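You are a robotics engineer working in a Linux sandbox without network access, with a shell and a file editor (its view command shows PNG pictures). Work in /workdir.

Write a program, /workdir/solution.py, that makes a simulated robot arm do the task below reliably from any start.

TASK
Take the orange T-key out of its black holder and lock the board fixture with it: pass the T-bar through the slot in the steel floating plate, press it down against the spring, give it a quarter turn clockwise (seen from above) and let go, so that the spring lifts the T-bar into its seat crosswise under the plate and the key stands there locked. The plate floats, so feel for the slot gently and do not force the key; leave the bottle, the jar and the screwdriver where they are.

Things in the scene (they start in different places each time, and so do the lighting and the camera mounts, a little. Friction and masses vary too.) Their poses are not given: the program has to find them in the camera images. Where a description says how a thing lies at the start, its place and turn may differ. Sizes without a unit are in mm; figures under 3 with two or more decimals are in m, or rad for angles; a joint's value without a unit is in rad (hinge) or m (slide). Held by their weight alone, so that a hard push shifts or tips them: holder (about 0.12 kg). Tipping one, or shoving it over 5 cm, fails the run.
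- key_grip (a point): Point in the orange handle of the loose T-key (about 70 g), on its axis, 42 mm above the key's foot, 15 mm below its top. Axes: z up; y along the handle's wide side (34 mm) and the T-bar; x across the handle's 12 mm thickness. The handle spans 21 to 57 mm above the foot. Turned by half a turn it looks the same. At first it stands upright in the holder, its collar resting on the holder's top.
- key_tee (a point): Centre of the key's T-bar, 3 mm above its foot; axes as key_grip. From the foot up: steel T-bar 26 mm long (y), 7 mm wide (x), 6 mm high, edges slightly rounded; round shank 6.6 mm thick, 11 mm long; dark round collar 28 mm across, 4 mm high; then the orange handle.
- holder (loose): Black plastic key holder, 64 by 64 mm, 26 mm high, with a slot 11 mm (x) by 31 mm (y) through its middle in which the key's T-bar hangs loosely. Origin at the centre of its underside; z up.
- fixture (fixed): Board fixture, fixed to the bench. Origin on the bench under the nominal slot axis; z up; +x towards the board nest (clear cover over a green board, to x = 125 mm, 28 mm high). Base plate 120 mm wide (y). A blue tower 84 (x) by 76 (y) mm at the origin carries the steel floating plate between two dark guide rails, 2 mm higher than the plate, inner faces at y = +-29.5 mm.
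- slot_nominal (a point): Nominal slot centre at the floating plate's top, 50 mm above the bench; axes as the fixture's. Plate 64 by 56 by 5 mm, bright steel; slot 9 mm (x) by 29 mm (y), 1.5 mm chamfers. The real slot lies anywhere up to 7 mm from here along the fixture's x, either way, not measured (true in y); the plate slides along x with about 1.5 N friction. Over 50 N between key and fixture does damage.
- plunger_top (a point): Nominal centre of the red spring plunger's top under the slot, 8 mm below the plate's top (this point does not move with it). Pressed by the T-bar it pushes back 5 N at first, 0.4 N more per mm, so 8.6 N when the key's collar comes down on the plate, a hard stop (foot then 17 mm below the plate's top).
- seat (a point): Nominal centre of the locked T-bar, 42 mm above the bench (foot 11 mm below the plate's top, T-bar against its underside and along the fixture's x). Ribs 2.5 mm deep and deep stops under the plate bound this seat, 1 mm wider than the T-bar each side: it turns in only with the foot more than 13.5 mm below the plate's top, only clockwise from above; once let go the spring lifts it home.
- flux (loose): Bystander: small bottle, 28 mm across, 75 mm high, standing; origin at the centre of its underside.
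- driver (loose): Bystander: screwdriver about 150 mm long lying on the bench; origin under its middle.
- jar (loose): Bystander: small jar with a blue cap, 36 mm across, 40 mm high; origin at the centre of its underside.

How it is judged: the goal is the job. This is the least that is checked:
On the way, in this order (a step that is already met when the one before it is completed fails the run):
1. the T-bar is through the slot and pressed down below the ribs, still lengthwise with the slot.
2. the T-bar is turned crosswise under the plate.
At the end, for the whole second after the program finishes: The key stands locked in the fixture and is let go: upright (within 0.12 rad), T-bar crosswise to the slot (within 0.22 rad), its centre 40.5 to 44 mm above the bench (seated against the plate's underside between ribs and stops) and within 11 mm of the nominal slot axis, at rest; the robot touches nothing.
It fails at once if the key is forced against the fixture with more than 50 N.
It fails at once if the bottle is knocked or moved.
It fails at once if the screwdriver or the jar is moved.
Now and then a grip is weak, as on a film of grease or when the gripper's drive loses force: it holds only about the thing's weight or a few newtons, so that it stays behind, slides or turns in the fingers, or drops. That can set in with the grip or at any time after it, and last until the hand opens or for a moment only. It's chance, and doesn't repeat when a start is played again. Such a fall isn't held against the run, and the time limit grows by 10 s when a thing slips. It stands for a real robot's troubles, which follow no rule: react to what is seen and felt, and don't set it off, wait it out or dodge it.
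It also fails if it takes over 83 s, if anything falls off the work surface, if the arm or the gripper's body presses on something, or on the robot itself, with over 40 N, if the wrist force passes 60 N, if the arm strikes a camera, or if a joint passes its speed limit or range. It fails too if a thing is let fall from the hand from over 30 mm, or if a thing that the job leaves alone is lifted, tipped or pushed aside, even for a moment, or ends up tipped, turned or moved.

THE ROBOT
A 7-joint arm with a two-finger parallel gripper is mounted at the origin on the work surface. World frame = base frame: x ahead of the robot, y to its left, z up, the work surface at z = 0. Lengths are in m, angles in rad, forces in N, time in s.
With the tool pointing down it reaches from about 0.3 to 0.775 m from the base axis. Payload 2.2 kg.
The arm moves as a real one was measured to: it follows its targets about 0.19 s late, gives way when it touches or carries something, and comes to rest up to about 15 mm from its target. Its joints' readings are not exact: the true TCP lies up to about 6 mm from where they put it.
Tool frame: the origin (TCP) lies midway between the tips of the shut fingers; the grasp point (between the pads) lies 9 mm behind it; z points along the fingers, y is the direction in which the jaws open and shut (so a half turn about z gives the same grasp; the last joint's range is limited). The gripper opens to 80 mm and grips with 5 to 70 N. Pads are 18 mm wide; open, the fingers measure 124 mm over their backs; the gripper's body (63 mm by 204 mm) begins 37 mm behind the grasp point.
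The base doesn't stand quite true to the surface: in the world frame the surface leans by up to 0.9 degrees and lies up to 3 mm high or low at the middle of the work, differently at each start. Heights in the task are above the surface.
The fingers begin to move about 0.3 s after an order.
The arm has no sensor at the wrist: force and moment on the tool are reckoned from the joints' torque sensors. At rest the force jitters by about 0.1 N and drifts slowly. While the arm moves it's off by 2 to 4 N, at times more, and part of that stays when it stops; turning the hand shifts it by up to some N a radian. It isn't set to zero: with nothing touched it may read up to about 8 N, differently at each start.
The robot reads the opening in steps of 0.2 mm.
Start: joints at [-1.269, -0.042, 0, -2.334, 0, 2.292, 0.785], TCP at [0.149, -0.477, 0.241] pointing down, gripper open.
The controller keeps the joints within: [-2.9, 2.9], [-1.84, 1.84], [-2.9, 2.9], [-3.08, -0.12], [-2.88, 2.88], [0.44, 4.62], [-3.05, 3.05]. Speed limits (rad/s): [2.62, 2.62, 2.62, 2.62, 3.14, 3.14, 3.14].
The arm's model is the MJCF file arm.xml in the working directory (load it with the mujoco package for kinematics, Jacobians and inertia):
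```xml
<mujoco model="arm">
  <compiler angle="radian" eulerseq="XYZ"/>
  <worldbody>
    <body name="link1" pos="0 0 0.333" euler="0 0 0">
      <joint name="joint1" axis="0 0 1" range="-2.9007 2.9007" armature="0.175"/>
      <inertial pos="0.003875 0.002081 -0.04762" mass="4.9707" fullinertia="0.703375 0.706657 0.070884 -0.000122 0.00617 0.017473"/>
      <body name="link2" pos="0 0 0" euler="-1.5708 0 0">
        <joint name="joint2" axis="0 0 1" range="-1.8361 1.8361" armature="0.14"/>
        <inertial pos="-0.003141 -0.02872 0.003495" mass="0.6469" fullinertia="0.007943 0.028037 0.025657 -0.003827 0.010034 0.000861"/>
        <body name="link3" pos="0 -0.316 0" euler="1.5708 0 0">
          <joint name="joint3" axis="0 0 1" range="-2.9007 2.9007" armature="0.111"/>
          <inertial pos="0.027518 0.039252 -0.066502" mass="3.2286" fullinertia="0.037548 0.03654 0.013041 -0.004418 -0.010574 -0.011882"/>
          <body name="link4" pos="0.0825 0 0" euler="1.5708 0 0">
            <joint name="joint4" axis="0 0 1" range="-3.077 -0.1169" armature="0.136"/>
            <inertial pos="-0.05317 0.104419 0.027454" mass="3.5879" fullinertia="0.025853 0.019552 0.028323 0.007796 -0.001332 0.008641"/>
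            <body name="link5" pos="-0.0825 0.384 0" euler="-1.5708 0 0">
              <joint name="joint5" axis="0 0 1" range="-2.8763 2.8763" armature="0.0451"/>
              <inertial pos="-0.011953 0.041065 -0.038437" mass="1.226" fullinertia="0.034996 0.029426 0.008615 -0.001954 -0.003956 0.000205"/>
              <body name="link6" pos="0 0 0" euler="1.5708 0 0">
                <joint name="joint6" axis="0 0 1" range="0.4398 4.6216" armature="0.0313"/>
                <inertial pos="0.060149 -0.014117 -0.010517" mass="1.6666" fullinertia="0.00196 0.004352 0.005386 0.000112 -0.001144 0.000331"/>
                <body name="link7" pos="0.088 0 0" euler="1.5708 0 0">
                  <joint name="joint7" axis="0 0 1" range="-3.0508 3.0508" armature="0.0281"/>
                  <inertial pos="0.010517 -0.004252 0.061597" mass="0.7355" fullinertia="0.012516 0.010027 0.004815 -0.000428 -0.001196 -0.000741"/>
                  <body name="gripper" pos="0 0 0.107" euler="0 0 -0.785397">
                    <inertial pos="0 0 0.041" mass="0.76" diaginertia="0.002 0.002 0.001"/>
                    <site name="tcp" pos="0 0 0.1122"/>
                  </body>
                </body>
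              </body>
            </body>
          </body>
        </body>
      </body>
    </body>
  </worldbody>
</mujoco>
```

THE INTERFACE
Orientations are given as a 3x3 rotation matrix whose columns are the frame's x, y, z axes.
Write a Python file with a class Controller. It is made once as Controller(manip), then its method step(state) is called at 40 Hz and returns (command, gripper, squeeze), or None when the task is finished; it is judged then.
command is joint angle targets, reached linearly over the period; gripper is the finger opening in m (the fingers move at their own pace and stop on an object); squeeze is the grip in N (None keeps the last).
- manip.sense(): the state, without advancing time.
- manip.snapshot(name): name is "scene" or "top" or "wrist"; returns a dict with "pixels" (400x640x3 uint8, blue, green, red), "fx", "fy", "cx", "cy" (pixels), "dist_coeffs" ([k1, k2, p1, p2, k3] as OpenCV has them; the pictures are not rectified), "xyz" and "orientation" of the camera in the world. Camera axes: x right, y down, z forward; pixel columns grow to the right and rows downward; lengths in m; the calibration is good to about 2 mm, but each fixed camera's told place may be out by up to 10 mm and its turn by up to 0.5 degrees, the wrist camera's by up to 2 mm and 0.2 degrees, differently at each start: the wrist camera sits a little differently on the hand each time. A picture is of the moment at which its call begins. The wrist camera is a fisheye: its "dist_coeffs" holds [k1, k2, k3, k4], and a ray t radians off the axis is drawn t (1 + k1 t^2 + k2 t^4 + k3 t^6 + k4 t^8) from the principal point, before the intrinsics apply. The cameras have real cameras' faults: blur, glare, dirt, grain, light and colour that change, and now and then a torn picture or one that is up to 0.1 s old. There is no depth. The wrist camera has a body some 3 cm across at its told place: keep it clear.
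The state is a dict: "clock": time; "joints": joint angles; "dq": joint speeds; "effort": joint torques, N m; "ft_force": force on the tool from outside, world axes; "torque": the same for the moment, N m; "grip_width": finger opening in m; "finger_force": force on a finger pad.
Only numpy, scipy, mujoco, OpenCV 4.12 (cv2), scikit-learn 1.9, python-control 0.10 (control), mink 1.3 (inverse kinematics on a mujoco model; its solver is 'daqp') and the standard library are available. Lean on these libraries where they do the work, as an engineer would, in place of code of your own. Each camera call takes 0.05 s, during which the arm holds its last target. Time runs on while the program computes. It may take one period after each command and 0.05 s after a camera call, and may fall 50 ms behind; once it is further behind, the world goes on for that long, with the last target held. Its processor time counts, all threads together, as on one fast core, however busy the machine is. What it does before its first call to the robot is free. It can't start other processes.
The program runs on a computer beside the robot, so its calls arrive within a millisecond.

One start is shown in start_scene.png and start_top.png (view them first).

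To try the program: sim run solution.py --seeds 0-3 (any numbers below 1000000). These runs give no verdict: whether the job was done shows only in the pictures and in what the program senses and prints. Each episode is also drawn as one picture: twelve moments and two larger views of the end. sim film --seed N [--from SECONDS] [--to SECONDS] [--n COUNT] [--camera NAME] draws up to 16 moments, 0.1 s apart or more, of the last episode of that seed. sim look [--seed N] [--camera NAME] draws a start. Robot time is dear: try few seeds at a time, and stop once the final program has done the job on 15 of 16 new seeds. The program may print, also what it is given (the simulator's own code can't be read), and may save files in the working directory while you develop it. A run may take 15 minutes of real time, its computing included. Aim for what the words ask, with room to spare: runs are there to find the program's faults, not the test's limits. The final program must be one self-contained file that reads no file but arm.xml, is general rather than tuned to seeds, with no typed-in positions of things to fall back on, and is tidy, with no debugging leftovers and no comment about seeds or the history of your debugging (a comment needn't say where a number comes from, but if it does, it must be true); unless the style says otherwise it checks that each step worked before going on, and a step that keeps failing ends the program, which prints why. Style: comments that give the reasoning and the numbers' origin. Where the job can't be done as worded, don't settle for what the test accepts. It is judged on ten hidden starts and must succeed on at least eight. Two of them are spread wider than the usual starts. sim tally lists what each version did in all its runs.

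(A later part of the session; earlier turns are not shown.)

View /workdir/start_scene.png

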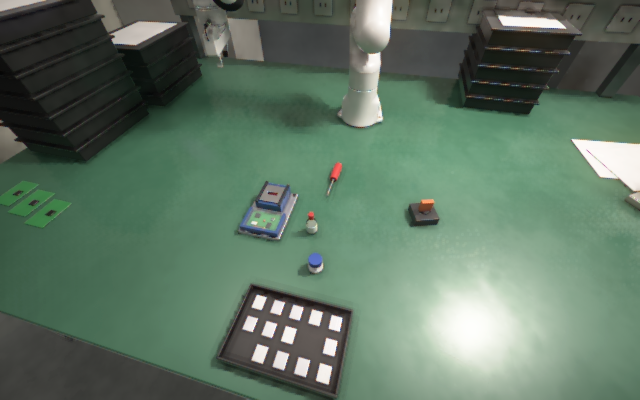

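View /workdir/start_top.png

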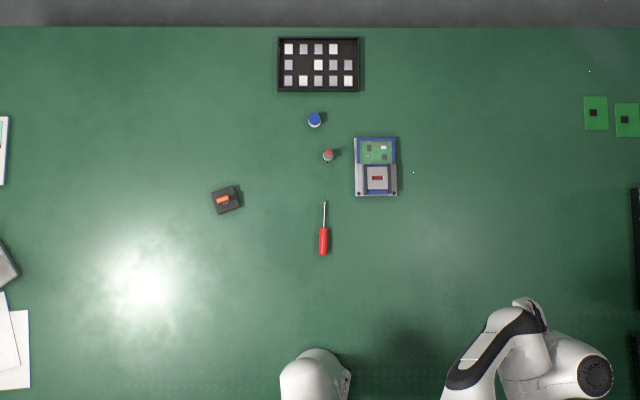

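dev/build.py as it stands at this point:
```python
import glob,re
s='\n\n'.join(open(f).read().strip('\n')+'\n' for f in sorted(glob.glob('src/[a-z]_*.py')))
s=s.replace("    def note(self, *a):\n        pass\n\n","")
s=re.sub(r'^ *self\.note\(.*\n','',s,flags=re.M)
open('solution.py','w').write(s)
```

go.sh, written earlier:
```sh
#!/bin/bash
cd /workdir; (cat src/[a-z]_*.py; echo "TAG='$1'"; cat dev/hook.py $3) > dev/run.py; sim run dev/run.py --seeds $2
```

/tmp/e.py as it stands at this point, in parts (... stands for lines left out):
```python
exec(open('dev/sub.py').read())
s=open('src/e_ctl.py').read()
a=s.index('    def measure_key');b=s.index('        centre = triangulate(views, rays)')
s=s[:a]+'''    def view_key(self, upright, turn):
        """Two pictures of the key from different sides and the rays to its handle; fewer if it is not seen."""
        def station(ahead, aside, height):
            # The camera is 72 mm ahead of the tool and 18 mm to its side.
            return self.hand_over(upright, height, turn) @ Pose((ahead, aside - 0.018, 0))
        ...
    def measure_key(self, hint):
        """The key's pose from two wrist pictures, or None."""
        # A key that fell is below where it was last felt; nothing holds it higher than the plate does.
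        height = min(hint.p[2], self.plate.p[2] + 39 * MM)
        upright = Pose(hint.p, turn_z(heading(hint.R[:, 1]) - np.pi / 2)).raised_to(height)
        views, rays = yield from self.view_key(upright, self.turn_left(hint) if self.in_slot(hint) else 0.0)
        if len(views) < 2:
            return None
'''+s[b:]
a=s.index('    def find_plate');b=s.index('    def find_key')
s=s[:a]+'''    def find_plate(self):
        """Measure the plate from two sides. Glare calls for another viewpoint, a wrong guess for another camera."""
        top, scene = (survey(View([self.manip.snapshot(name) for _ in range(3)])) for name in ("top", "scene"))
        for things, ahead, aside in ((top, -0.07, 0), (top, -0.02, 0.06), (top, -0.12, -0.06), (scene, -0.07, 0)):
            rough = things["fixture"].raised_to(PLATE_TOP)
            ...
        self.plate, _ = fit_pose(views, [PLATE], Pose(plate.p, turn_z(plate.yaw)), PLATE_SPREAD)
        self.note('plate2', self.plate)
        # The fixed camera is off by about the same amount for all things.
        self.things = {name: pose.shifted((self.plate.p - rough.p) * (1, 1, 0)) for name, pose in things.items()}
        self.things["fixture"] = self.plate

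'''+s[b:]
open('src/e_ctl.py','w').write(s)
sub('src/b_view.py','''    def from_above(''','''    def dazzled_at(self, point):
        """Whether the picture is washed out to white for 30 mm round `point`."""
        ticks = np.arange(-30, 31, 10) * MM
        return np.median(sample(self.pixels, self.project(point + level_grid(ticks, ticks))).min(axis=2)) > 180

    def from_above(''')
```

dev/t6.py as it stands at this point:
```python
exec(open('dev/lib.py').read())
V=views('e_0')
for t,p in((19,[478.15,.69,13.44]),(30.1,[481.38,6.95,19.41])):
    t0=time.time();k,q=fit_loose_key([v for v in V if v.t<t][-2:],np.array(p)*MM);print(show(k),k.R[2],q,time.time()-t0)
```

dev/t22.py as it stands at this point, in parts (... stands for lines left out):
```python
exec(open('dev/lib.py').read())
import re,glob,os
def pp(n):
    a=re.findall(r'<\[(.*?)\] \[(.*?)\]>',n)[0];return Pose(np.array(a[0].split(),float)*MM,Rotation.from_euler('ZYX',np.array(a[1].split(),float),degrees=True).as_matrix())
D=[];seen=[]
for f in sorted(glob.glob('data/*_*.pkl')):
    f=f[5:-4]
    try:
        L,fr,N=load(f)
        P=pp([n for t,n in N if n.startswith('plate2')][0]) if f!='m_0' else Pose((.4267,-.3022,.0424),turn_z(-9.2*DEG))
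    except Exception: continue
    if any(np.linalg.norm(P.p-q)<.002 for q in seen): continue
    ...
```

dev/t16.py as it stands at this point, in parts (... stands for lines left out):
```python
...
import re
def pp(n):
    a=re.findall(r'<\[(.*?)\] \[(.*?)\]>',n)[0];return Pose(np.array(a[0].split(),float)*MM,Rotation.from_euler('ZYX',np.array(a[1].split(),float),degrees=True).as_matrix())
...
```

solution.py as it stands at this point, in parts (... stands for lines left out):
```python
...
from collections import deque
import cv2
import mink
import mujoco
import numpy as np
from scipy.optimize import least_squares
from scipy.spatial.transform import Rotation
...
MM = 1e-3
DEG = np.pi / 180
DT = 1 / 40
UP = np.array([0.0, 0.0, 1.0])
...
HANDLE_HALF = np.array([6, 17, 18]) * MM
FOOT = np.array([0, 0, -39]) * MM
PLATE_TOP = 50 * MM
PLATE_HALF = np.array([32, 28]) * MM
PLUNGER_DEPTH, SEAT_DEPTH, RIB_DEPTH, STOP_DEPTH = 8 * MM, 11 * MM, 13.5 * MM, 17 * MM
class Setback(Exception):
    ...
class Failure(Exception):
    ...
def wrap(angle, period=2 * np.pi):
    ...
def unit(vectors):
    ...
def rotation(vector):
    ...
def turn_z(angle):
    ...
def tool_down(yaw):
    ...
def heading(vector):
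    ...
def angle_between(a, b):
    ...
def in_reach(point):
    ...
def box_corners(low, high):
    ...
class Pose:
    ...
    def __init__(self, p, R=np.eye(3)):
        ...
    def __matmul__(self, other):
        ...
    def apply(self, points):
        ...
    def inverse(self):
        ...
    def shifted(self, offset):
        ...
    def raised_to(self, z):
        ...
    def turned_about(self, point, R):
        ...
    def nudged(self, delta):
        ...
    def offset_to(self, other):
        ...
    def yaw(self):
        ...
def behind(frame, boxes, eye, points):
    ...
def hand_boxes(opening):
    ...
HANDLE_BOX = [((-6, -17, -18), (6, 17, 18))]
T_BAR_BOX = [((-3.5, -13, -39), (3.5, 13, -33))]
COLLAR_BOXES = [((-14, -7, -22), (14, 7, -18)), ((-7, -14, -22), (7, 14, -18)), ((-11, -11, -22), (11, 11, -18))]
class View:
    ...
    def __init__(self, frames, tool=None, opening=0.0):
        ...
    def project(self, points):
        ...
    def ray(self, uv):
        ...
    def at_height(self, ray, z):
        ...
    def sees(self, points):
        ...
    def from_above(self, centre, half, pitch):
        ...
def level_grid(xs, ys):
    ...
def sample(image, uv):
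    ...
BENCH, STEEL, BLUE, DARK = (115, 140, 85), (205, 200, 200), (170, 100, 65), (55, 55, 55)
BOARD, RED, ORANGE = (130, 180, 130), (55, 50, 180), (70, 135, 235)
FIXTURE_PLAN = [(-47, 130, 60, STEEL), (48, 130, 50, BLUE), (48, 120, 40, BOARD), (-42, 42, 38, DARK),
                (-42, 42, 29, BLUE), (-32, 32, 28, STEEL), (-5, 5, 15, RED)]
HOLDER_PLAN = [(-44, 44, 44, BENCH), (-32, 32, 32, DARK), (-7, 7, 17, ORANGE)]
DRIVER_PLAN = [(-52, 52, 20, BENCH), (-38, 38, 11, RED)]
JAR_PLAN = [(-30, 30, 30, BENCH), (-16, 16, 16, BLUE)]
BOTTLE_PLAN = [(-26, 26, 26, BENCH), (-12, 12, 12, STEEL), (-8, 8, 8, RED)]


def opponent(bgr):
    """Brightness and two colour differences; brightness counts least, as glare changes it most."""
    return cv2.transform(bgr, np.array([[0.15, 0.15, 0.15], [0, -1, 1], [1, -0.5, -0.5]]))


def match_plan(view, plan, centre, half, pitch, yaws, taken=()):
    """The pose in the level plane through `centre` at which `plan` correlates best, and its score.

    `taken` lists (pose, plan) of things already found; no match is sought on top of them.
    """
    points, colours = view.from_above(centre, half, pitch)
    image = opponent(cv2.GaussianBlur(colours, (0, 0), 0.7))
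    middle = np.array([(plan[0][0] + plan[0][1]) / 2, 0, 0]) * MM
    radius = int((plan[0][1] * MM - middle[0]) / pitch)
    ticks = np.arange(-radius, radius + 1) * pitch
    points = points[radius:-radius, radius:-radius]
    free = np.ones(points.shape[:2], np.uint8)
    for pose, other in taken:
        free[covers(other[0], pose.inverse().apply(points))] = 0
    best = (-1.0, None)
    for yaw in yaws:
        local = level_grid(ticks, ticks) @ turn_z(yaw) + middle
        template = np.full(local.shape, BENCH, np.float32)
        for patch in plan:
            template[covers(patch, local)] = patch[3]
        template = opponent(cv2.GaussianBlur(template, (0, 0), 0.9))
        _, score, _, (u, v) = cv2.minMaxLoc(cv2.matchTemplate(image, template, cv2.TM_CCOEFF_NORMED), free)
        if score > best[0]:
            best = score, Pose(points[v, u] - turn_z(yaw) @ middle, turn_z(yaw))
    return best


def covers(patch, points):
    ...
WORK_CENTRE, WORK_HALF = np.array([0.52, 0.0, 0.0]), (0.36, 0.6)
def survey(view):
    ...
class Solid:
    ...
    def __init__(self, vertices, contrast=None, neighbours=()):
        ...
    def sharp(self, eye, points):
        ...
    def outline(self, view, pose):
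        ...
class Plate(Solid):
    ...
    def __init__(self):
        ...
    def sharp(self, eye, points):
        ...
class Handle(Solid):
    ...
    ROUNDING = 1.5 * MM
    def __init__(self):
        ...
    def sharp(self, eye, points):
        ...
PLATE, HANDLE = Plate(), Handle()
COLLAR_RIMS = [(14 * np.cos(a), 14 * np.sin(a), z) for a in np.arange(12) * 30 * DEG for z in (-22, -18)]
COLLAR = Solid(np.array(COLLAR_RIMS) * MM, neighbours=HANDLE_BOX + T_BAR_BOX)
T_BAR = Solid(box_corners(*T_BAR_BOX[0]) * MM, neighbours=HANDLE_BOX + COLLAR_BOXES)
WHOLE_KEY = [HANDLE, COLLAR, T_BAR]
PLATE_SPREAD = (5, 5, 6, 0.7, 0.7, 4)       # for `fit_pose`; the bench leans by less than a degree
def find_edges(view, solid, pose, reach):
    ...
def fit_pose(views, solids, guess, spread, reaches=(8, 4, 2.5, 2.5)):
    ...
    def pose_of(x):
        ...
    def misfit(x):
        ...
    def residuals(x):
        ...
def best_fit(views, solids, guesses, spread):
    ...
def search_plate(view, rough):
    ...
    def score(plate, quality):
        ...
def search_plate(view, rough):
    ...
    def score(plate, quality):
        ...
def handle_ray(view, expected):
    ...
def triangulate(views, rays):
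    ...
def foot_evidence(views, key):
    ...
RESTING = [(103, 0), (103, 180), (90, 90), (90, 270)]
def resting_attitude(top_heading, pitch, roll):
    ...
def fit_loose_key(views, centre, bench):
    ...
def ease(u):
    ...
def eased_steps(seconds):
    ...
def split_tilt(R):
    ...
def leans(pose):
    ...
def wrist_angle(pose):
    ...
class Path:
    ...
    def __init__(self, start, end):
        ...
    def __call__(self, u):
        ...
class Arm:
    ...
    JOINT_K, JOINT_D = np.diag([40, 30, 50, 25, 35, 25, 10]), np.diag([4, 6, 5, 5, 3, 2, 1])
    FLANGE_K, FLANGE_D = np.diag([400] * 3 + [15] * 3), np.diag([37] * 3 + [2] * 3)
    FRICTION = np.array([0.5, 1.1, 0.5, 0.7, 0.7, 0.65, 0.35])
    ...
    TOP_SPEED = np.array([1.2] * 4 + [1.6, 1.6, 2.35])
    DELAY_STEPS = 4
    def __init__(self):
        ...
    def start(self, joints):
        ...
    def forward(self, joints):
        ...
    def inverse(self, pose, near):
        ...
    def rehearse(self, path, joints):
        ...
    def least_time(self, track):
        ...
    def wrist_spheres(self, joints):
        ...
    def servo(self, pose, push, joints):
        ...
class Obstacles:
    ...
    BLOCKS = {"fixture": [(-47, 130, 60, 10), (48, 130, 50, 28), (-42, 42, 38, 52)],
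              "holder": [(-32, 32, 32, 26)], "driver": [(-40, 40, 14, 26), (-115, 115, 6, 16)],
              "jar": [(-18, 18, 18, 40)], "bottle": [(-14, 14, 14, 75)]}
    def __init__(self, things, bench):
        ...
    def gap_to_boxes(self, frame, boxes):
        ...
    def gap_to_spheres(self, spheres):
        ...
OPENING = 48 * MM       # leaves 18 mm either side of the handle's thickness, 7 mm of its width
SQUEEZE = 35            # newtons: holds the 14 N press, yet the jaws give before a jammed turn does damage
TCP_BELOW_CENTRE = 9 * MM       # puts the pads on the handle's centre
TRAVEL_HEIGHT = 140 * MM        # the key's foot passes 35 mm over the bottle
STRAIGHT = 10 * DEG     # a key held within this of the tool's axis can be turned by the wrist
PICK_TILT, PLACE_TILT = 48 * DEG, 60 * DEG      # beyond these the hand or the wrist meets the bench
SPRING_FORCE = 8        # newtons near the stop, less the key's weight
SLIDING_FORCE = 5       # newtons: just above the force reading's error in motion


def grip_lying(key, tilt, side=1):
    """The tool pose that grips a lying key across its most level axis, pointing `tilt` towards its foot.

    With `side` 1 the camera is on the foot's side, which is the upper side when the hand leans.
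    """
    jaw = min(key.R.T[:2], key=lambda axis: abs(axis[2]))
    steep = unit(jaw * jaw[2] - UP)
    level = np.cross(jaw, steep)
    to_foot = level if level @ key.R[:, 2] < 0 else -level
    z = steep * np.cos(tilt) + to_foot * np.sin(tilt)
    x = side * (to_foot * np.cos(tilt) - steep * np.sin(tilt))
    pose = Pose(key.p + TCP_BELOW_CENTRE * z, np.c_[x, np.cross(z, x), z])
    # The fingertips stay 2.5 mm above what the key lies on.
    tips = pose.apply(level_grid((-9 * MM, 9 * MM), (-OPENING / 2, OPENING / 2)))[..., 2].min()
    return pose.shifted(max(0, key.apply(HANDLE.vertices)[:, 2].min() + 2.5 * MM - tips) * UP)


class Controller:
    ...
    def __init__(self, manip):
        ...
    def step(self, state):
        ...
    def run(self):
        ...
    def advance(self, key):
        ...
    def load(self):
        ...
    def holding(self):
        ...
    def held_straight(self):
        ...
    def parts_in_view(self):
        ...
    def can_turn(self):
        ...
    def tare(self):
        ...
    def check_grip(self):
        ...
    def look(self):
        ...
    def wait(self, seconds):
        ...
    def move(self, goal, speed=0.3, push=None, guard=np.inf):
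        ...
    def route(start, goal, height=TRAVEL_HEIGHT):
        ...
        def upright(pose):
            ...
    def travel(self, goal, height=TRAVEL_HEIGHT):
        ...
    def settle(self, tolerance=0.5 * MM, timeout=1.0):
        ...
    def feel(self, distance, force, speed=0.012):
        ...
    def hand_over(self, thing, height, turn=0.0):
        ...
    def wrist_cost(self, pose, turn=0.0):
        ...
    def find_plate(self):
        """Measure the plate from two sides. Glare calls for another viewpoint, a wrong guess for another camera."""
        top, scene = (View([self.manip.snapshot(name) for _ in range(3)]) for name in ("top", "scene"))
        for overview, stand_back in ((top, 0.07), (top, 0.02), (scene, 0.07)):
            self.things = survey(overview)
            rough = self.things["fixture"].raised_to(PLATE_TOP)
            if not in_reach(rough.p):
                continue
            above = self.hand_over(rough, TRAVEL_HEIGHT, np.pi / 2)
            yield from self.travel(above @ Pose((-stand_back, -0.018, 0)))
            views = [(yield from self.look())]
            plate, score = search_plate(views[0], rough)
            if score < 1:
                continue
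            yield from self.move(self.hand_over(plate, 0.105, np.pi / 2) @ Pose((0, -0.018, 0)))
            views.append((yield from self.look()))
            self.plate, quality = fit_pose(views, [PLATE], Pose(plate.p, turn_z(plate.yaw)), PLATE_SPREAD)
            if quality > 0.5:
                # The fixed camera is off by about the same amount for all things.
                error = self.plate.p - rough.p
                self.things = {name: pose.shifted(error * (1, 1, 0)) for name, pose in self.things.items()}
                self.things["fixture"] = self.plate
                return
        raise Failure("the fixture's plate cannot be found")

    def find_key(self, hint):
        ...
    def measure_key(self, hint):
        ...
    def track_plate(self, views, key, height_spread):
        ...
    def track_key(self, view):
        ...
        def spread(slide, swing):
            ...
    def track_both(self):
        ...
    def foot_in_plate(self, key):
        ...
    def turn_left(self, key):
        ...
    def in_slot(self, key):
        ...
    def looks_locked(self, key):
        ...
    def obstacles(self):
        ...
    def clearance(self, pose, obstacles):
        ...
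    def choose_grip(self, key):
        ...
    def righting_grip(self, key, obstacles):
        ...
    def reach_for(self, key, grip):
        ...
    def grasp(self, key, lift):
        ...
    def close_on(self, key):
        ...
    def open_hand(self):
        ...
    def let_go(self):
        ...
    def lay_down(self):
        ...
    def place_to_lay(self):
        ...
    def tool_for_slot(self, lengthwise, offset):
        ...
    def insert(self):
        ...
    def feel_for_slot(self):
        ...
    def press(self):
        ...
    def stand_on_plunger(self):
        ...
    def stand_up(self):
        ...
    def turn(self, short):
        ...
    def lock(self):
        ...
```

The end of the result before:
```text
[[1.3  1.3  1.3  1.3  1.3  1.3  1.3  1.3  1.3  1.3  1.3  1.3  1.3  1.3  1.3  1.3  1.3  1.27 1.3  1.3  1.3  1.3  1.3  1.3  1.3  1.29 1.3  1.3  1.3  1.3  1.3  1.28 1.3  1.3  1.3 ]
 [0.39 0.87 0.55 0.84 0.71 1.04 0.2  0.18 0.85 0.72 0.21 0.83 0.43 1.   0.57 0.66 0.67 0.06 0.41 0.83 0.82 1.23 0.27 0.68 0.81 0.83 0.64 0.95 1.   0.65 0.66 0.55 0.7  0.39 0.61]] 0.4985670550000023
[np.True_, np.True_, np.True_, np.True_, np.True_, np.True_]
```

```bash
cd /workdir; cat > /tmp/e.py <<'E'
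exec(open('dev/sub.py').read())
sub('src/e_ctl.py','''(survey(View([self.manip.snapshot(name) for _ in range(3)])) for name''','''(View([self.manip.snapshot(name) for _ in range(3)]) for name''',
'''        for things, ahead, aside in''','''        for overview, ahead, aside in''','''            rough = things["fixture"]''','''            things = survey(overview)
            rough = things["fixture"]''')
E
python /tmp/e.py; cat > dev/white.py <<'E'

_D=Controller
class Controller(_D):
    _n=0
    def look(s):
        v=yield from super().look(); s._n+=1
        k=int(s._f.split('_')[1][:-4])
        if s._n in ({1,3,5,9,10},{1,2,5,6})[k%2]: v.pixels[:]=250; s.note('WHITE',s._n)
        return v
E
dev/go.sh t 314 | tail -7 | cut -c1-150; dev/go.sh u 303,304 dev/white.py | cut -c1-150
```

```text
    27.9 rise 6.164 True -2.17
    33.7 key [549.68 212.71  81.7 ] <[549.83 212.71  78.32] [92.92  0.13  0.43]> 0.9345
    33.7 track plate <[551.63 211.59  49.41] [ 3.16 -0.11 -0.63]> 1 key in plate <[-1.69  0.89 28.93] [89.76 -0.5   0.54]>
    33.7 locked? 10.07 0.7417 -0.2404
    The key is locked.
seed 314 drawn, picture: /workdir/pics/film_92_314.png
1 run
seed 303: stopped at 38.85 s: the program stopped with an error, or used up its computing time (38.85 s, 2.12 s of it while the program computed)
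  peaks (forces smoothed over 0.04 s; joint_speed as a share of its limit): {'wrist_N': 13.88, 'joint_speed': 0.52}
  printed:
    Traceback (most recent call last):
      File "/workdir/dev/run.py", line 1410, in step
        r=super().step(st)
      File "/workdir/dev/run.py", line 737, in step
        next(self.script)
        ~~~~^^^^^^^^^^^^^
      File "/workdir/dev/run.py", line 764, in run
        key = yield from self.find_key(self.last_seen)
              ^^^^^^^^^^^^^^^^^^^^^^^^^^^^^^^^^^^^^^^^
      File "/workdir/dev/run.py", line 952, in find_key
        key = yield from self.measure_key(hint)
              ^^^^^^^^^^^^^^^^^^^^^^^^^^^^^^^^^
      File "/workdir/dev/run.py", line 993, in measure_key
        views, rays = yield from self.view_key(upright, self.turn_left(hint) if self.in_slot(hint) else 0.0)
                      ^^^^^^^^^^^^^^^^^^^^^^^^^^^^^^^^^^^^^^^^^^^^^^^^^^^^^^^^^^^^^^^^^^^^^^^^^^^^^^^^^^^^^^
      File "/workdir/dev/run.py", line 972, in view_key
        view = yield from self.look()
               ^^^^^^^^^^^^^^^^^^^^^^
      File "/workdir/dev/run.py", line 1419, in look
        k=int(s._f.split('_')[1][:-4])
    ValueError: invalid literal for int() with base 10: '0.'
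    data/u_0.pkl
    4.3 WHITE 1
    4.3 plate1 0.0 <[570.53 219.5   50.  ] [-16.   0.   0.]>
    6.2 plate1 1.3 <[608.3  238.28  48.48] [-10.64  -0.01  -0.15]>
    8.2 WHITE 3
    8.2 plate2 <[608.35 238.29  48.57] [-10.65   0.    -0.09]>
    12.4 WHITE 5
    13.8 key [ 505.05 -172.31   50.21] <[ 504.83 -172.28   46.61] [25.58  0.67 -0.33]> 0.7265
    16.0 relook [ 1.42 -1.11 -2.83] 0.47
    18.3 closed <[ 0.15 -0.17 -8.7 ] [ 90.    -0.66 179.68]> 0.01172 34.98
    18.3 held <[ 0.39  1.03 -8.26] [ 89.94  -0.17 179.41]> 0.9733
    19.2 WHITE 9
    19.2 track key <[ 0.39  1.03 -8.26] [ 89.94  -0.17 179.41]> 0 1.006e-13
    23.3 WHITE 10
    23.3 track key <[ 0.39  1.03 -8.26] [ 89.94  -0.17 179.41]> 0 2.222e-13
    24.3 track key <[ 0.14  1.11 -7.99] [ 89.97  -0.12 179.11]> 1 0.5444
    24.3 track plate <[607.01 239.93  47.62] [-10.57  -0.03  -0.12]> 0.9726 key in plate <[ 1.76 -1.67 49.37] [-0.11 -0.04 -0.26]>
    27.8 9 N [  0.82   0.78 -18.44] 8.996
    27.9 14 N [  0.86   0.88 -18.37] 8.996
    28.6 track key <[-0.02  1.18 -8.02] [ 90.    -0.06 179.13]> 1 0.1864
    28.6 track plate <[606.43 240.02  46.64] [-10.47  -0.04  -0.14]> 1 key in plate <[ 1.32  0.47 21.82] [-0.1  -0.17  0.28]>
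    31.0 track key <[ 0.2   1.11 -8.15] [ 89.95  -0.06 179.01]> 0.9866 0.204
    31.0 track plate <[605.89 237.11  46.85] [-10.47  -0.05  -0.14]> 1 key in plate <[-0.67  1.4  21.75] [-77.91  -0.07  -0.22]>
    34.4 rise 6.447 True -1.638
seed 304: stopped at 36.88 s: the program stopped with an error, or used up its computing time (36.88 s, 2.71 s of it while the program computed)
  peaks (forces smoothed over 0.04 s; joint_speed as a share of its limit): {'wrist_N': 15.03, 'joint_speed': 0.65}
  printed:
    Traceback (most recent call last):
      File "/workdir/dev/run.py", line 1410, in step
        r=super().step(st)
      File "/workdir/dev/run.py", line 737, in step
        next(self.script)
        ~~~~^^^^^^^^^^^^^
      File "/workdir/dev/run.py", line 757, in run
        seated = yield from self.advance(key)
                 ^^^^^^^^^^^^^^^^^^^^^^^^^^^^
      File "/workdir/dev/run.py", line 790, in advance
        return (yield from self.lock())
                ^^^^^^^^^^^^^^^^^^^^^^
      File "/workdir/dev/run.py", line 1364, in lock
        yield from self.track_both()
      File "/workdir/dev/run.py", line 1052, in track_both
        view = yield from self.look()
               ^^^^^^^^^^^^^^^^^^^^^^
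      File "/workdir/dev/run.py", line 1419, in look
        k=int(s._f.split('_')[1][:-4])
    ValueError: invalid literal for int() with base 10: '1.'
    data/u_1.pkl
    3.1 WHITE 1
    3.1 plate1 0.0 <[ 381.67 -286.92   50.  ] [8. 0. 0.]>
    5.1 WHITE 2
    5.1 plate1 0.0 <[ 381.67 -286.92   50.  ] [8. 0. 0.]>
    7.2 plate1 1.3 <[ 400.51 -259.97   49.17] [ 5.64 -0.07  0.1 ]>
    9.6 plate2 <[ 403.22 -259.23   46.81] [5.84 0.41 0.11]>
    12.8 WHITE 5
    14.7 WHITE 6
    18.0 key [574.85 266.37  43.19] <[574.36 263.99  49.66] [128.56   0.12   0.9 ]> 1
    20.6 relook [ 2.87  2.63 -3.61] 0.747
    24.0 closed <[ 0.1   0.04 -8.72] [  90.     -0.13 -179.12]> 0.01172 35
    24.0 held <[ 0.53 -1.93 -8.79] [  90.04    0.03 -179.17]> 1
    25.0 track key <[ 0.55 -1.92 -9.  ] [  90.07    0.06 -179.1 ]> 1 0.2147
    29.3 track key <[ 0.7  -1.9  -9.06] [  90.08    0.09 -178.94]> 0.9729 0.2798
    30.3 track key <[ 0.75 -1.86 -9.18] [  90.11    0.14 -178.75]> 0.9729 0.2233
    30.3 track plate <[ 403.29 -259.21   46.98] [5.93 0.42 0.1 ]> 0.9875 key in plate <[-0.4   0.29 48.47] [-0.1  -0.44  0.11]>
    33.7 9 N [  0.65  -0.36 -19.6 ] 8.847
    33.7 14 N [  0.67  -0.41 -19.55] 9.081
    34.6 track key <[ 0.84 -1.79 -9.22] [  90.16    0.19 -178.45]> 0.9729 0.314
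    34.6 track plate <[ 403.23 -258.85   46.81] [5.94 0.42 0.1 ]> 0.9849 key in plate <[ 0.33 -0.49 19.86] [-0.05 -0.59  0.12]>
seed 303 drawn, picture: /workdir/pics/film_94_303.png
seed 304 drawn, picture: /workdir/pics/film_94_304.png
2 run
```

```bash
cd /workdir; sed -i 's/def match_plan(view, plan, centre, half, pitch, yaws, taken=()):/def match_plan(view, plan, centre, half, pitch, yaws, taken):/' src/b_view.py; python dev/build.py; python -m py_compile solution.py; awk 'length>120{print FNR": "length}' solution.py; wc -l solution.py; sed -n '/^class Controller/,/def obstacles/p' solution.py
```

```text
1360 solution.py
class Controller:
    """Runs the job as a generator: each `yield` is one control period."""

    def __init__(self, manip):
        self.manip = manip
        self.arm = Arm()
        self.state = self.tool = None
        self.goal = None            # the pose that the servo follows
        self.push = 0.0             # the downward force that it adds
        self.frozen = False         # the command is held, for a picture
        self.opening = OPENING
        self.readings = deque(maxlen=4)
        self.unloaded = 0.0         # the vertical force reading with nothing touched
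        self.things = None          # rough poses by name
        self.plate = None
        self.held = None            # the key's pose in the tool frame
        self.width = None           # the opening with the key in the fingers
        self.camera_error = None    # how far off along the jaws the wrist camera sees things
        self.stop_height = None     # the tool's height with the collar on the plate
        self.last_seen = None       # the key's pose when last seen or felt
        self.script = self.run()

    def step(self, state):
        self.state = state
        self.tool = self.arm.forward(state["joints"])
        self.readings.append(state["ft_force"][2])
        if self.goal is None:
            self.arm.start(state["joints"])
            self.goal = self.tool
        if self.holding:
            self.last_seen = self.tool @ self.held
        try:
            next(self.script)
        except StopIteration:
            return None
        except Failure as why:
            print(f"Giving up: {why}.")
            return None
        if not self.frozen:
            self.arm.servo(self.goal, self.push, state["joints"])
        return self.arm.command, self.opening, SQUEEZE

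    def run(self):
        yield from self.find_plate()
        key = yield from self.find_key(self.things["holder"])
        self.things["holder"] = key
        for _ in range(7):
            seated = False
            try:
                seated = yield from self.advance(key)
            except Setback as why:
                print(f"Setback: {why}.")
            yield from self.let_go()
            if seated and self.state["clock"] > 76:
                print("The key was felt to rise into its seat; there is no time left to look at it.")
                return
            key = yield from self.find_key(self.last_seen)
            if seated and self.looks_locked(key):
                print("The key is locked.")
                return
        raise Failure("the key is not locked after seven grips")

    def advance(self, key):
        """Take the key as far as one grip can. True if it was felt to rise into its seat."""
        in_slot = self.in_slot(key)
        grip, fit_for_slot = self.choose_grip(key)
        key = yield from self.reach_for(key, grip)
        yield from self.grasp(key, lift=not in_slot)
        if in_slot:
            yield from self.stand_up()
            if not self.can_turn:
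                return False
            if not (yield from self.press()):
                raise Setback("the key does not go down to its stop")
        else:
            yield from self.move(self.goal.shifted(20 * MM * UP), 0.05)     # gently, out of the holder
            if not fit_for_slot:
                yield from self.lay_down()
                return False
            yield from self.insert()
            if not self.can_turn:
                return False        # it stands on the plunger now, to be gripped from above
        return (yield from self.lock())

    # ------------------------------------------------------------ senses

    @property
    def load(self):
        """The upward force on the tool."""
        return np.mean(self.readings) - self.unloaded

    @property
    def holding(self):
        return self.held is not None and self.state["grip_width"] > self.width - 3 * MM

    @property
    def held_straight(self):
        return angle_between(self.held.R[:, 2], -UP) < STRAIGHT

    @property
    def parts_in_view(self):
        """Gripped across its width, the key hides most of its handle from the camera behind its collar."""
        return WHOLE_KEY if self.width > 20 * MM and not self.held_straight else [HANDLE]

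    @property
    def can_turn(self):
        return self.held_straight and wrist_angle(self.goal) + self.turn_left(self.goal @ self.held) < 2.9

    def tare(self):
        self.unloaded += self.load

    def check_grip(self):
        if not self.holding:
            raise Setback("the key has left the fingers")

    def look(self):
        """A wrist picture, taken after the arm has stood still for longer than a picture can be old."""
        yield from self.settle(3 * MM, 0.5)
        self.frozen = True
        yield from self.wait(0.15)
        frames = [self.manip.snapshot("wrist") for _ in range(3)]
        yield
        self.frozen = False
        return View(frames, self.tool, self.state["grip_width"])

    # ------------------------------------------------------------ motions

    def wait(self, seconds):
        for _ in range(round(seconds / DT)):
            yield

    def move(self, goal, speed=0.3, push=None, guard=np.inf):
        """Go straight to `goal`, blending to a new `push`; a load above `guard` is a setback."""
        path, start_push = Path(self.goal, goal), self.push
        distance = np.linalg.norm(path.shift)
        track = self.arm.rehearse(path, self.arm.targets[-1])
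        if track is None:
            raise Failure("the next move is out of the arm's reach")
        # The root keeps the acceleration under 1.5 m/s^2.
        seconds = max(distance / speed, 0.25 + 2 * np.sqrt(distance), 0.25 + 0.7 * np.sqrt(abs(path.turn)),
                      np.linalg.norm(path.lean) / 0.75, self.arm.least_time(track))
        for u in eased_steps(seconds):
            self.goal = path(u)
            if push is not None:
                self.push = start_push + u * (push - start_push)
            yield
            if self.load > guard:
                raise Setback("the hand met something on the way down")

    @staticmethod
    def route(start, goal, height=TRAVEL_HEIGHT):
        """Stations on the way to `goal` over a height that clears everything; the hand turns only upright."""
        def upright(pose):
            return Pose(pose.p, tool_down(split_tilt(pose.R)[0]))

        above_start, above_goal = (pose.raised_to(max(height, pose.p[2])) for pose in (start, goal))
        stations = [(start.p[2] < height - 20 * MM, above_start), (leans(start), upright(above_start)),
                    (leans(goal), upright(above_goal)), (True, above_goal), (goal.p[2] < height, goal)]
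        return [pose for needed, pose in stations if needed]

    def travel(self, goal, height=TRAVEL_HEIGHT):
        for station in self.route(self.goal, goal, height):
            yield from self.move(station)
            if self.held is not None:
                self.check_grip()

    def settle(self, tolerance=0.5 * MM, timeout=1.0):
        yield from self.wait(0.15)
        for _ in range(round(timeout / DT)):
            if np.linalg.norm(self.goal.p - self.tool.p) < tolerance and abs(self.state["dq"]).max() < 0.012:
                return
            yield

    def feel(self, distance, force, speed=0.012):
        """Creep up (distance > 0) or down until the load passes `force`; True if it did.

        When the tool falls behind, the goal waits and the push grows instead. A goal that ran on
        ahead would also drive the tool sideways, as the arm's springs are not aligned with the vertical.
        """
        way, end = np.sign(distance), self.tool.p[2] + distance
        heights, rate = deque([self.goal.p[2]], maxlen=Arm.DELAY_STEPS + 1), 0.0
        for _ in range(round((abs(distance) / speed + 2.5) / DT)):
            lag = way * (heights[0] - self.tool.p[2]) / (1.5 * MM)
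            rate += 0.4 * (speed * np.clip(1.2 - lag, 0.1, 1) - rate)
            self.goal = self.goal.shifted(way * rate * DT * UP)
            self.push -= way * 18 * DT * np.clip(lag - np.clip(lag, -0.5, 0.2), -1, 1)
            heights.append(self.goal.p[2])
            yield
            self.check_grip()
            if way * (self.load - force) < 0:
                return True
            if way * (self.tool.p[2] - end) > 0:
                break
        return False

    def hand_over(self, thing, height, turn=0.0):
        """The tool above `thing` with its jaws along the thing's x and room for a clockwise `turn`."""
        options = [Pose(np.r_[thing.p[:2], height], tool_down(thing.yaw + s * np.pi / 2)) for s in (-1, 1)]
        return min(options, key=lambda pose: self.wrist_cost(pose, turn))

    def wrist_cost(self, pose, turn=0.0):
        """How far joint 7 has to go to `pose`, with a penalty if it comes near its limits."""
        angle = wrist_angle(pose)
        return abs(angle - wrist_angle(self.goal)) + 10 * (angle < -2.7 or angle + turn > 2.7)

    # ------------------------------------------------------------ finding things

    def find_plate(self):
        """Measure the plate from two sides. Glare calls for another viewpoint, a wrong guess for another camera."""
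        top, scene = (View([self.manip.snapshot(name) for _ in range(3)]) for name in ("top", "scene"))
        for overview, ahead, aside in ((top, -0.07, 0), (top, -0.02, 0.06), (top, -0.12, -0.06), (scene, -0.07, 0)):
            things = survey(overview)
            rough = things["fixture"].raised_to(PLATE_TOP)
            if not in_reach(rough.p):
                continue
            yield from self.travel(self.hand_over(rough, TRAVEL_HEIGHT, np.pi / 2) @ Pose((ahead, aside - 0.018, 0)))
            first = yield from self.look()
            plate, score = search_plate(first, rough)
            if score > 1:
                break
        else:
            raise Failure("the fixture's plate cannot be found")
        yield from self.move(self.hand_over(plate, 0.105, np.pi / 2) @ Pose((0, -0.018, 0)))
        views = [first, (yield from self.look())]
        self.plate, _ = fit_pose(views, [PLATE], Pose(plate.p, turn_z(plate.yaw)), PLATE_SPREAD)
        # The fixed camera is off by about the same amount for all things.
        self.things = {name: pose.shifted((self.plate.p - rough.p) * (1, 1, 0)) for name, pose in things.items()}
        self.things["fixture"] = self.plate

    def find_key(self, hint):
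        """Measure the key from two sides, starting where `hint` expects it and else from high up."""
        for overview in (None, hint.p, WORK_CENTRE + (0, 0.2, 0), WORK_CENTRE - (0, 0.2, 0)):
            if not in_reach(hint.p if overview is None else overview):
                continue
            if overview is not None:
                high_up = Pose(np.r_[overview[:2], 0.28], tool_down(heading(overview)))
                yield from self.travel(high_up @ Pose((-0.07, 0, 0)))
                view = yield from self.look()
                ray = handle_ray(view, np.r_[overview[:2], 0.03])
                if ray is None:
                    continue
                hint = Pose(view.at_height(ray, 0.03), turn_z(heading(overview) + np.pi / 2))
            key = yield from self.measure_key(hint)
            if key is not None:
                self.last_seen = key
                return key
        raise Failure("the key cannot be found")

    def view_key(self, upright, turn):
        """Two pictures of the key from different sides and the rays to its handle; fewer if it is not seen."""
        def station(ahead, aside, height):
            # The camera is 72 mm ahead of the tool and 18 mm to its side.
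            return self.hand_over(upright, height, turn) @ Pose((ahead, aside - 0.018, 0))

        # First from the side that is easier to reach, then along the handle; the rest are for glare.
        side = min((-0.07, 0.07), key=lambda y: abs(np.linalg.norm(station(-0.065, y, 0).p[:2]) - WORK_CENTRE[0]))
        stations = deque([(-0.065, side, 0.13), (-0.005, 0, max(0.1, upright.p[2] + 0.052)),
                          (-0.065, -side, 0.13), (-0.14, 0, 0.13)])
        views, rays, aimed = [], [], False
        while stations and len(views) < 2:
            goal = station(*stations[0])
            yield from (self.move(goal) if views else self.travel(goal, 0.13))
            view = yield from self.look()
            ray = handle_ray(view, upright.p)
            if ray is None and not view.dazzled_at(upright.p):
                break
            if ray is not None:
                spot = view.at_height(ray, upright.p[2])
                if not views:
                    far_off, upright = np.linalg.norm(spot - upright.p) > 0.05, Pose(spot, upright.R)
                    if far_off and not aimed:
                        aimed = True
                        continue
                views.append(view)
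                rays.append(ray)
            stations.popleft()
        return views, rays

    def measure_key(self, hint):
        """The key's pose from two wrist pictures, or None."""
        # A key that fell is below where it was last felt; nothing holds it higher than the plate does.
        height = min(hint.p[2], self.plate.p[2] + 39 * MM)
        upright = Pose(hint.p, turn_z(heading(hint.R[:, 1]) - np.pi / 2)).raised_to(height)
        views, rays = yield from self.view_key(upright, self.turn_left(hint) if self.in_slot(hint) else 0.0)
        if len(views) < 2:
            return None
        centre = triangulate(views, rays)
        # The patch's middle lies above the handle's, by as much as its shaded sides fail to look orange.
        guesses = [Pose(centre - drop * MM * UP, turn_z(a * DEG) @ upright.R) for a in (-20, 0, 20) for drop in (2, 9)]
        key, quality = best_fit(views, [HANDLE], guesses, (5, 5, 5, 2, 2, 12))
        # A clear fit needs no wider search if the key is untouched, or was let go upright and is still there.
        stayed = self.last_seen is None or (hint.R[2, 2] > 0.9 and np.linalg.norm(key.p - hint.p) < 10 * MM)
        if quality < 0.7 or not stayed:
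            key, quality = fit_loose_key(views, centre, self.plate.p[2] - PLATE_TOP)
        if quality < 0.45:
            return None
        if np.linalg.norm((key.p - self.plate.p)[:2]) < 0.04:
            self.track_plate(views, key, 2)
        return key

    def track_plate(self, views, key, height_spread):
        """Measure the plate again next to the key: it floats, and the camera's error turns with the hand."""
        for view in views:
            # The key is masked 2 mm too large, lest its edges be taken for the plate's.
            view.blockers.append((key, np.array(HANDLE_BOX + COLLAR_BOXES + T_BAR_BOX) + [[-2], [2]]))
        # With the hand leaning, the arm's errors are others than those with which it was first measured.
        offsets = [(0, 0), (-5, 0), (5, 0)] + [(0, -4), (0, 4)] * bool(leans(views[-1].tool))
        guesses = [self.plate @ Pose((x * MM, y * MM, 0)) for x, y in offsets]
        fits = [fit_pose(views, [PLATE], guess, (3, 2, height_spread, 0.2, 0.2, 0.3)) for guess in guesses]
        plate, quality = max(fits, key=lambda fit: round(fit[1], 1))
        if quality > 0.4:
            self.plate = plate

    def track_key(self, view):
        """Measure the key in the fingers again. Returns how far its foot has slipped."""
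        self.check_grip()
        # It can slide between the pads and turn about the jaws' axis, nothing else.
        jaw = abs(self.held.R[1]) > 0.7

        def spread(slide, swing):
            return np.r_[np.where(jaw, 0.2, slide), np.where(jaw, swing, 0.2)]

        held, quality = fit_pose([view], self.parts_in_view, view.tool @ self.held, spread(1, 1))
        if quality < 0.8:
            guesses = [view.tool @ self.held.nudged(np.array([0, 0, slide * MM, 0, swing * DEG, 0]))
                       for slide in (-8, 0, 8, 16) for swing in (-20, 0, 20)]
            moved, moved_quality = best_fit([view], self.parts_in_view, guesses, spread(4, 10))
            if moved_quality > quality + 0.15:
                held, quality = moved, moved_quality
        held = view.tool.inverse() @ held
        slip = np.linalg.norm(held.apply(FOOT) - self.held.apply(FOOT))
        if quality > 0.4:
            self.held = held
            return slip
        return 0.0

    def track_both(self):
        """Measure key and plate in one picture. Returns the key's foot in the plate's frame."""
        view = yield from self.look()
        self.track_key(view)
        self.track_plate([view], view.tool @ self.held, 2.5 if leans(view.tool) else 0.7)
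        return self.foot_in_plate(view.tool @ self.held)

    def foot_in_plate(self, key):
        return self.plate.inverse().apply(key.apply(FOOT))

    def turn_left(self, key):
        """The clockwise turn that brings the T-bar crosswise; the stops allow little overshoot."""
        return wrap(heading(key.R[:, 1]) - self.plate.yaw - np.pi / 4, np.pi) + np.pi / 4

    def in_slot(self, key):
        x, y, z = self.foot_in_plate(key)
        return abs(x) < 8 * MM and abs(y) < 14 * MM and -22 * MM < z < -3.5 * MM and key.R[2, 2] > 0.7

    def looks_locked(self, key):
        depth, lean = -self.foot_in_plate(key)[2], angle_between(key.R[:, 2], self.plate.R[:, 2])
        return self.in_slot(key) and abs(depth - SEAT_DEPTH) < 4 * MM and lean < 0.1 and abs(self.turn_left(key)) < 0.15

    # ------------------------------------------------------------ gripping

    def obstacles(self):
```

```bash
cd /workdir; cat > dev/t28.py <<'E'
exec(open('dev/lib.py').read())
q0=np.array([-1.269,-0.042,0,-2.334,0,2.292,0.785])
for z in(.06,.14,.28):
  for r in(.2,.24,.28,.74,.76,.78,.8,.82):
    mid=Pose((.5,0,z),tool_down(0));q=A.rehearse(Path(A.forward(q0),mid),q0)[-1]
    t=A.rehearse(Path(mid,Pose((r,0,z),tool_down(0))),q);print(z,r,None if t is None else t[-1][[1,3,5]],end=' | ')
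  print()
import re,glob
R=[]
for f in sorted(glob.glob('data/*_*.pkl')):
    try:N=load(f[5:-4])[2];R.append([np.hypot(*np.array(re.findall(r'<\[(.*?)\]',[n for t,n in N if n.startswith(k)][0])[0].split(),float)[:2]) for k in('plate2','key ')])
    except Exception:pass
print(np.min(R,0),np.max(R,0))
E
python dev/t28.py
```

```text
0.06 0.2 None | 0.06 0.24 None | 0.06 0.28 None | 0.06 0.74 [ 0.92 -1.33  2.25] | 0.06 0.76 [ 1.   -1.18  2.19] | 0.06 0.78 [ 1.1 -1.   2.1] | 0.06 0.8 [ 1.26 -0.71  1.97] | 0.06 0.82 None | 
0.14 0.2 None | 0.14 0.24 None | 0.14 0.28 None | 0.14 0.74 [ 0.8  -1.34  2.14] | 0.14 0.76 [ 0.88 -1.2   2.07] | 0.14 0.78 [ 0.98 -1.02  1.99] | 0.14 0.8 [ 1.13 -0.74  1.87] | 0.14 0.82 None | 
0.28 0.2 None | 0.28 0.24 [-1.06 -3.    1.93] | 0.28 0.28 [-0.87 -2.91  2.04] | 0.28 0.74 [ 0.67 -1.19  1.86] | 0.28 0.76 [ 0.77 -1.02  1.79] | 0.28 0.78 [ 0.92 -0.76  1.68] | 0.28 0.8 None | 0.28 0.82 None | 
[432.87 446.12] [690.16 705.17]
```

```bash
cd /workdir; cat > /tmp/e.py <<'E'
exec(open('dev/sub.py').read())
sub('src/e_ctl.py','''def grip_lying(''','''def viewpoint(pose, ahead, aside):
    """`pose` stepped along its x and y, with the camera (18 mm to the tool's side) in the tool's place in y.

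    A viewpoint need not be exact, so it is drawn in to where the arm reaches with ease.
    """
    pose = pose @ Pose((ahead, aside - 0.018, 0))
    radius = np.linalg.norm(pose.p[:2])
    return pose.shifted(pose.p * (1, 1, 0) * (np.clip(radius, 0.32, 0.76) / radius - 1))


def grip_lying(''',
'self.hand_over(rough, TRAVEL_HEIGHT, np.pi / 2) @ Pose((ahead, aside - 0.018, 0)))','viewpoint(self.hand_over(rough, TRAVEL_HEIGHT, np.pi / 2), ahead, aside))',
'self.hand_over(plate, 0.105, np.pi / 2) @ Pose((0, -0.018, 0)))','viewpoint(self.hand_over(plate, 0.105, np.pi / 2), 0, 0))',
'high_up @ Pose((-0.07, 0, 0))','viewpoint(high_up, -0.07, 0)',
'''            # The camera is 72 mm ahead of the tool and 18 mm to its side.
            return self.hand_over(upright, height, turn) @ Pose((ahead, aside - 0.018, 0))
''','''            return viewpoint(self.hand_over(upright, height, turn), ahead, aside)
''','''        # First from the side that is easier to reach, then along the handle; the rest are for glare.
''','''        # The camera is 72 mm ahead of the tool. It looks first from the side that is easier to reach,
        # then along the handle; the other two stations are for when glare blinds it.
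''','''`pose` stepped along its x and y, with the camera (18 mm to the tool's side) in the tool's place in y.''',
'''The tool `pose` moved `ahead` and `aside`, and by the 18 mm that the camera sits off its centre line.''',
'''        # With the hand leaning, the arm's errors are others than those with which it was first measured.
''','''        # With the hand leaning, the arm's errors differ from those of the first measurement.
''')
E
python /tmp/e.py; python dev/build.py; python -m py_compile solution.py; awk 'length>120{print FNR": "length}' solution.py; md5sum solution.py; sim run solution.py --seeds 400-407 | grep -v "printed:\|drawn"
```

```text
751396396f410a4f61cdc0afe197b301  solution.py
seed 400: ran (35.33 s, 1.46 s of it while the program computed)
  peaks (forces smoothed over 0.04 s; joint_speed as a share of its limit): {'wrist_N': 14.26, 'joint_speed': 0.47}
    The key is locked.
seed 401: ran (36.43 s, 1.58 s of it while the program computed)
  peaks (forces smoothed over 0.04 s; joint_speed as a share of its limit): {'wrist_N': 12.39, 'joint_speed': 0.64}
    The key is locked.
seed 402: ran (38.0 s, 1.45 s of it while the program computed)
  peaks (forces smoothed over 0.04 s; joint_speed as a share of its limit): {'wrist_N': 13.18, 'joint_speed': 0.49}
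    The grip is weak; gripping again.
    The key is locked.
seed 403: ran (42.94 s, 1.47 s of it while the program computed)
  peaks (forces smoothed over 0.04 s; joint_speed as a share of its limit): {'wrist_N': 17.03, 'joint_speed': 0.47}
    The grip is weak; gripping again.
    The grip is weak; gripping again.
    The key is locked.
seed 404: ran (36.45 s, 1.57 s of it while the program computed)
  peaks (forces smoothed over 0.04 s; joint_speed as a share of its limit): {'wrist_N': 15.58, 'joint_speed': 0.65}
    The T-bar landed beside the slot; feeling for it.
    The key is locked.
seed 405: ran (39.76 s, 1.56 s of it while the program computed)
  peaks (forces smoothed over 0.04 s; joint_speed as a share of its limit): {'wrist_N': 16.78, 'joint_speed': 0.46}
    The key is locked.
seed 406: ran (34.17 s, 1.52 s of it while the program computed)
  peaks (forces smoothed over 0.04 s; joint_speed as a share of its limit): {'wrist_N': 13.41, 'joint_speed': 0.64}
    The key is locked.
seed 407: ran (34.69 s, 1.77 s of it while the program computed)
  peaks (forces smoothed over 0.04 s; joint_speed as a share of its limit): {'wrist_N': 16.42, 'joint_speed': 0.63}
    The key is locked.
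8 run
```

```bash
cd /workdir; sim run solution.py --seeds 408-415 | grep -v "printed:\|drawn"; python - <<'E'
import cv2,glob,numpy as np
o=[]
for s in range(400,416):
    im=cv2.imread(glob.glob(f'/workdir/pics/film_*_{s}.png')[0])
    a=cv2.resize(im[740:1000,170:450],(240,225));b=im[450:675,930:1170];c=np.hstack([a,b]);cv2.putText(c,str(s),(4,20),0,.7,(0,255,255),2);o.append(c)
cv2.imwrite('/workdir/v.png',np.vstack([np.hstack(o[i:i+4]) for i in range(0,16,4)]))
E
sim tally | tail -25; md5sum solution.py
```

View /workdir/v.png

```text
seed 408: ran (36.27 s, 1.72 s of it while the program computed)
  peaks (forces smoothed over 0.04 s; joint_speed as a share of its limit): {'wrist_N': 12.59, 'joint_speed': 0.62}
    The key is locked.
seed 409: ran (35.48 s, 1.53 s of it while the program computed)
  peaks (forces smoothed over 0.04 s; joint_speed as a share of its limit): {'wrist_N': 12.43, 'joint_speed': 0.65}
    The key is locked.
seed 410: ran (34.55 s, 1.57 s of it while the program computed)
  peaks (forces smoothed over 0.04 s; joint_speed as a share of its limit): {'wrist_N': 13.74, 'joint_speed': 0.62}
    The key is locked.
seed 411: ran (38.84 s, 1.59 s of it while the program computed)
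  peaks (forces smoothed over 0.04 s; joint_speed as a share of its limit): {'wrist_N': 16.75, 'joint_speed': 0.48}
    The grip is weak; gripping again.
    The key is locked.
seed 412: ran (35.12 s, 1.67 s of it while the program computed)
  peaks (forces smoothed over 0.04 s; joint_speed as a share of its limit): {'wrist_N': 16.6, 'joint_speed': 0.6}
    The key is locked.
seed 413: ran (34.25 s, 1.45 s of it while the program computed)
  peaks (forces smoothed over 0.04 s; joint_speed as a share of its limit): {'wrist_N': 14.03, 'joint_speed': 0.63}
    The key is locked.
seed 414: ran (34.43 s, 1.6 s of it while the program computed)
  peaks (forces smoothed over 0.04 s; joint_speed as a share of its limit): {'wrist_N': 17.33, 'joint_speed': 0.64}
    The key is locked.
seed 415: ran (34.26 s, 1.48 s of it while the program computed)
  peaks (forces smoothed over 0.04 s; joint_speed as a share of its limit): {'wrist_N': 17.08, 'joint_speed': 0.65}
    The key is locked.
8 run
versions 1-16: 47 runs
version 17, dev/run.py: 1 runs, on seeds 44; peak wrist force 12 N, highest fall 0 mm, largest shift of a thing to be left alone 0 mm
version 18, dev/run.py: 4 runs, on seeds 45-48; peak wrist force 18 N, highest fall 80 mm, largest shift of a thing to be left alone 0 mm
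version 19, solution.py: 4 runs, on seeds 100-103; peak wrist force 17 N, highest fall 0 mm, largest shift of a thing to be left alone 0 mm
version 20, dev/run.py: 1 runs, on seeds 102; peak wrist force 1 N, highest fall 0 mm, largest shift of a thing to be left alone 0 mm
version 21, dev/run.py: 14 runs, on seeds 102,200-212; peak wrist force 2 N, highest fall 0 mm, largest shift of a thing to be left alone 0 mm
version 22, dev/run.py: 2 runs, on seeds 102,200; peak wrist force 14 N, highest fall 0 mm, largest shift of a thing to be left alone 0 mm
version 23, solution.py: 16 runs, on seeds 300-315; peak wrist force 18 N, highest fall 0 mm, largest shift of a thing to be left alone 1 mm
version 24, dev/run.py: 1 runs, on seeds 301; peak wrist force 14 N, highest fall 0 mm, largest shift of a thing to be left alone 0 mm
version 25, dev/run.py: 1 runs, on seeds 314; peak wrist force 14 N, highest fall 0 mm, largest shift of a thing to be left alone 0 mm
version 26, dev/run.py: 1 runs, on seeds 314; peak wrist force 14 N, highest fall 0 mm, largest shift of a thing to be left alone 0 mm
version 27, dev/run.py: 2 runs, on seeds 303-304; peak wrist force 15 N, highest fall 0 mm, largest shift of a thing to be left alone 0 mm
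version 28, solution.py as it stands: 16 runs, on seeds 400-415; peak wrist force 17 N, highest fall 0 mm, largest shift of a thing to be left alone 0 mm
751396396f410a4f61cdc0afe197b301  solution.py
```

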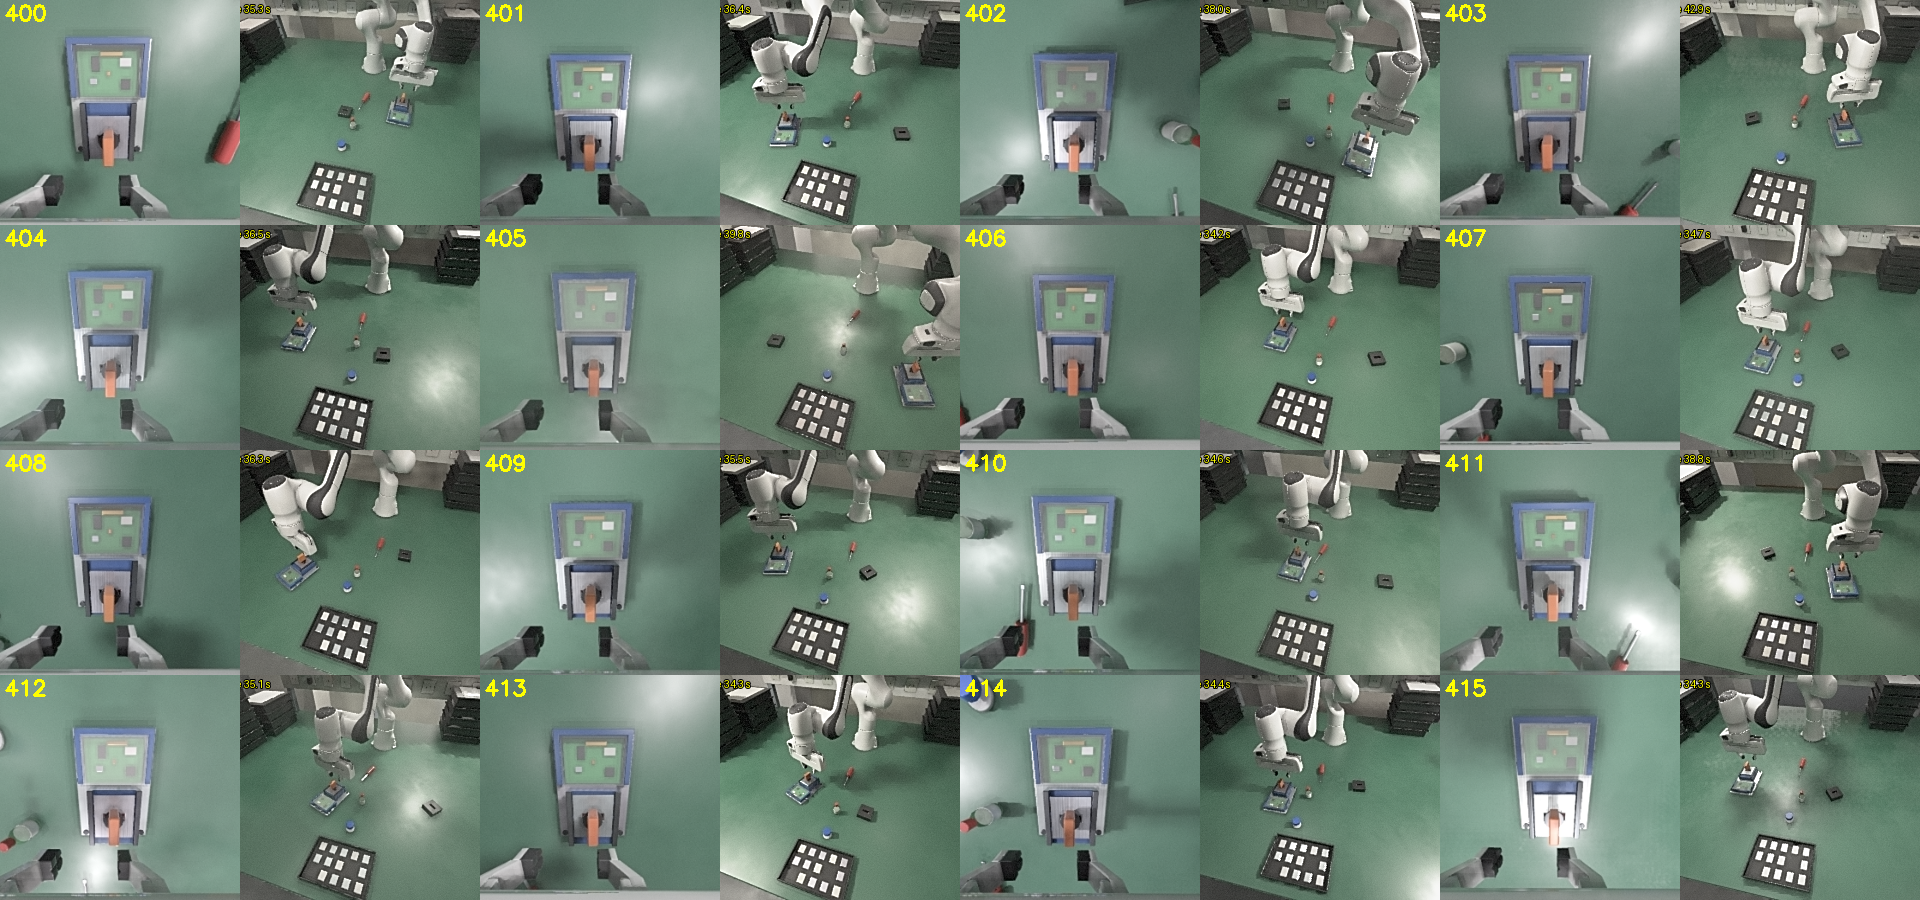

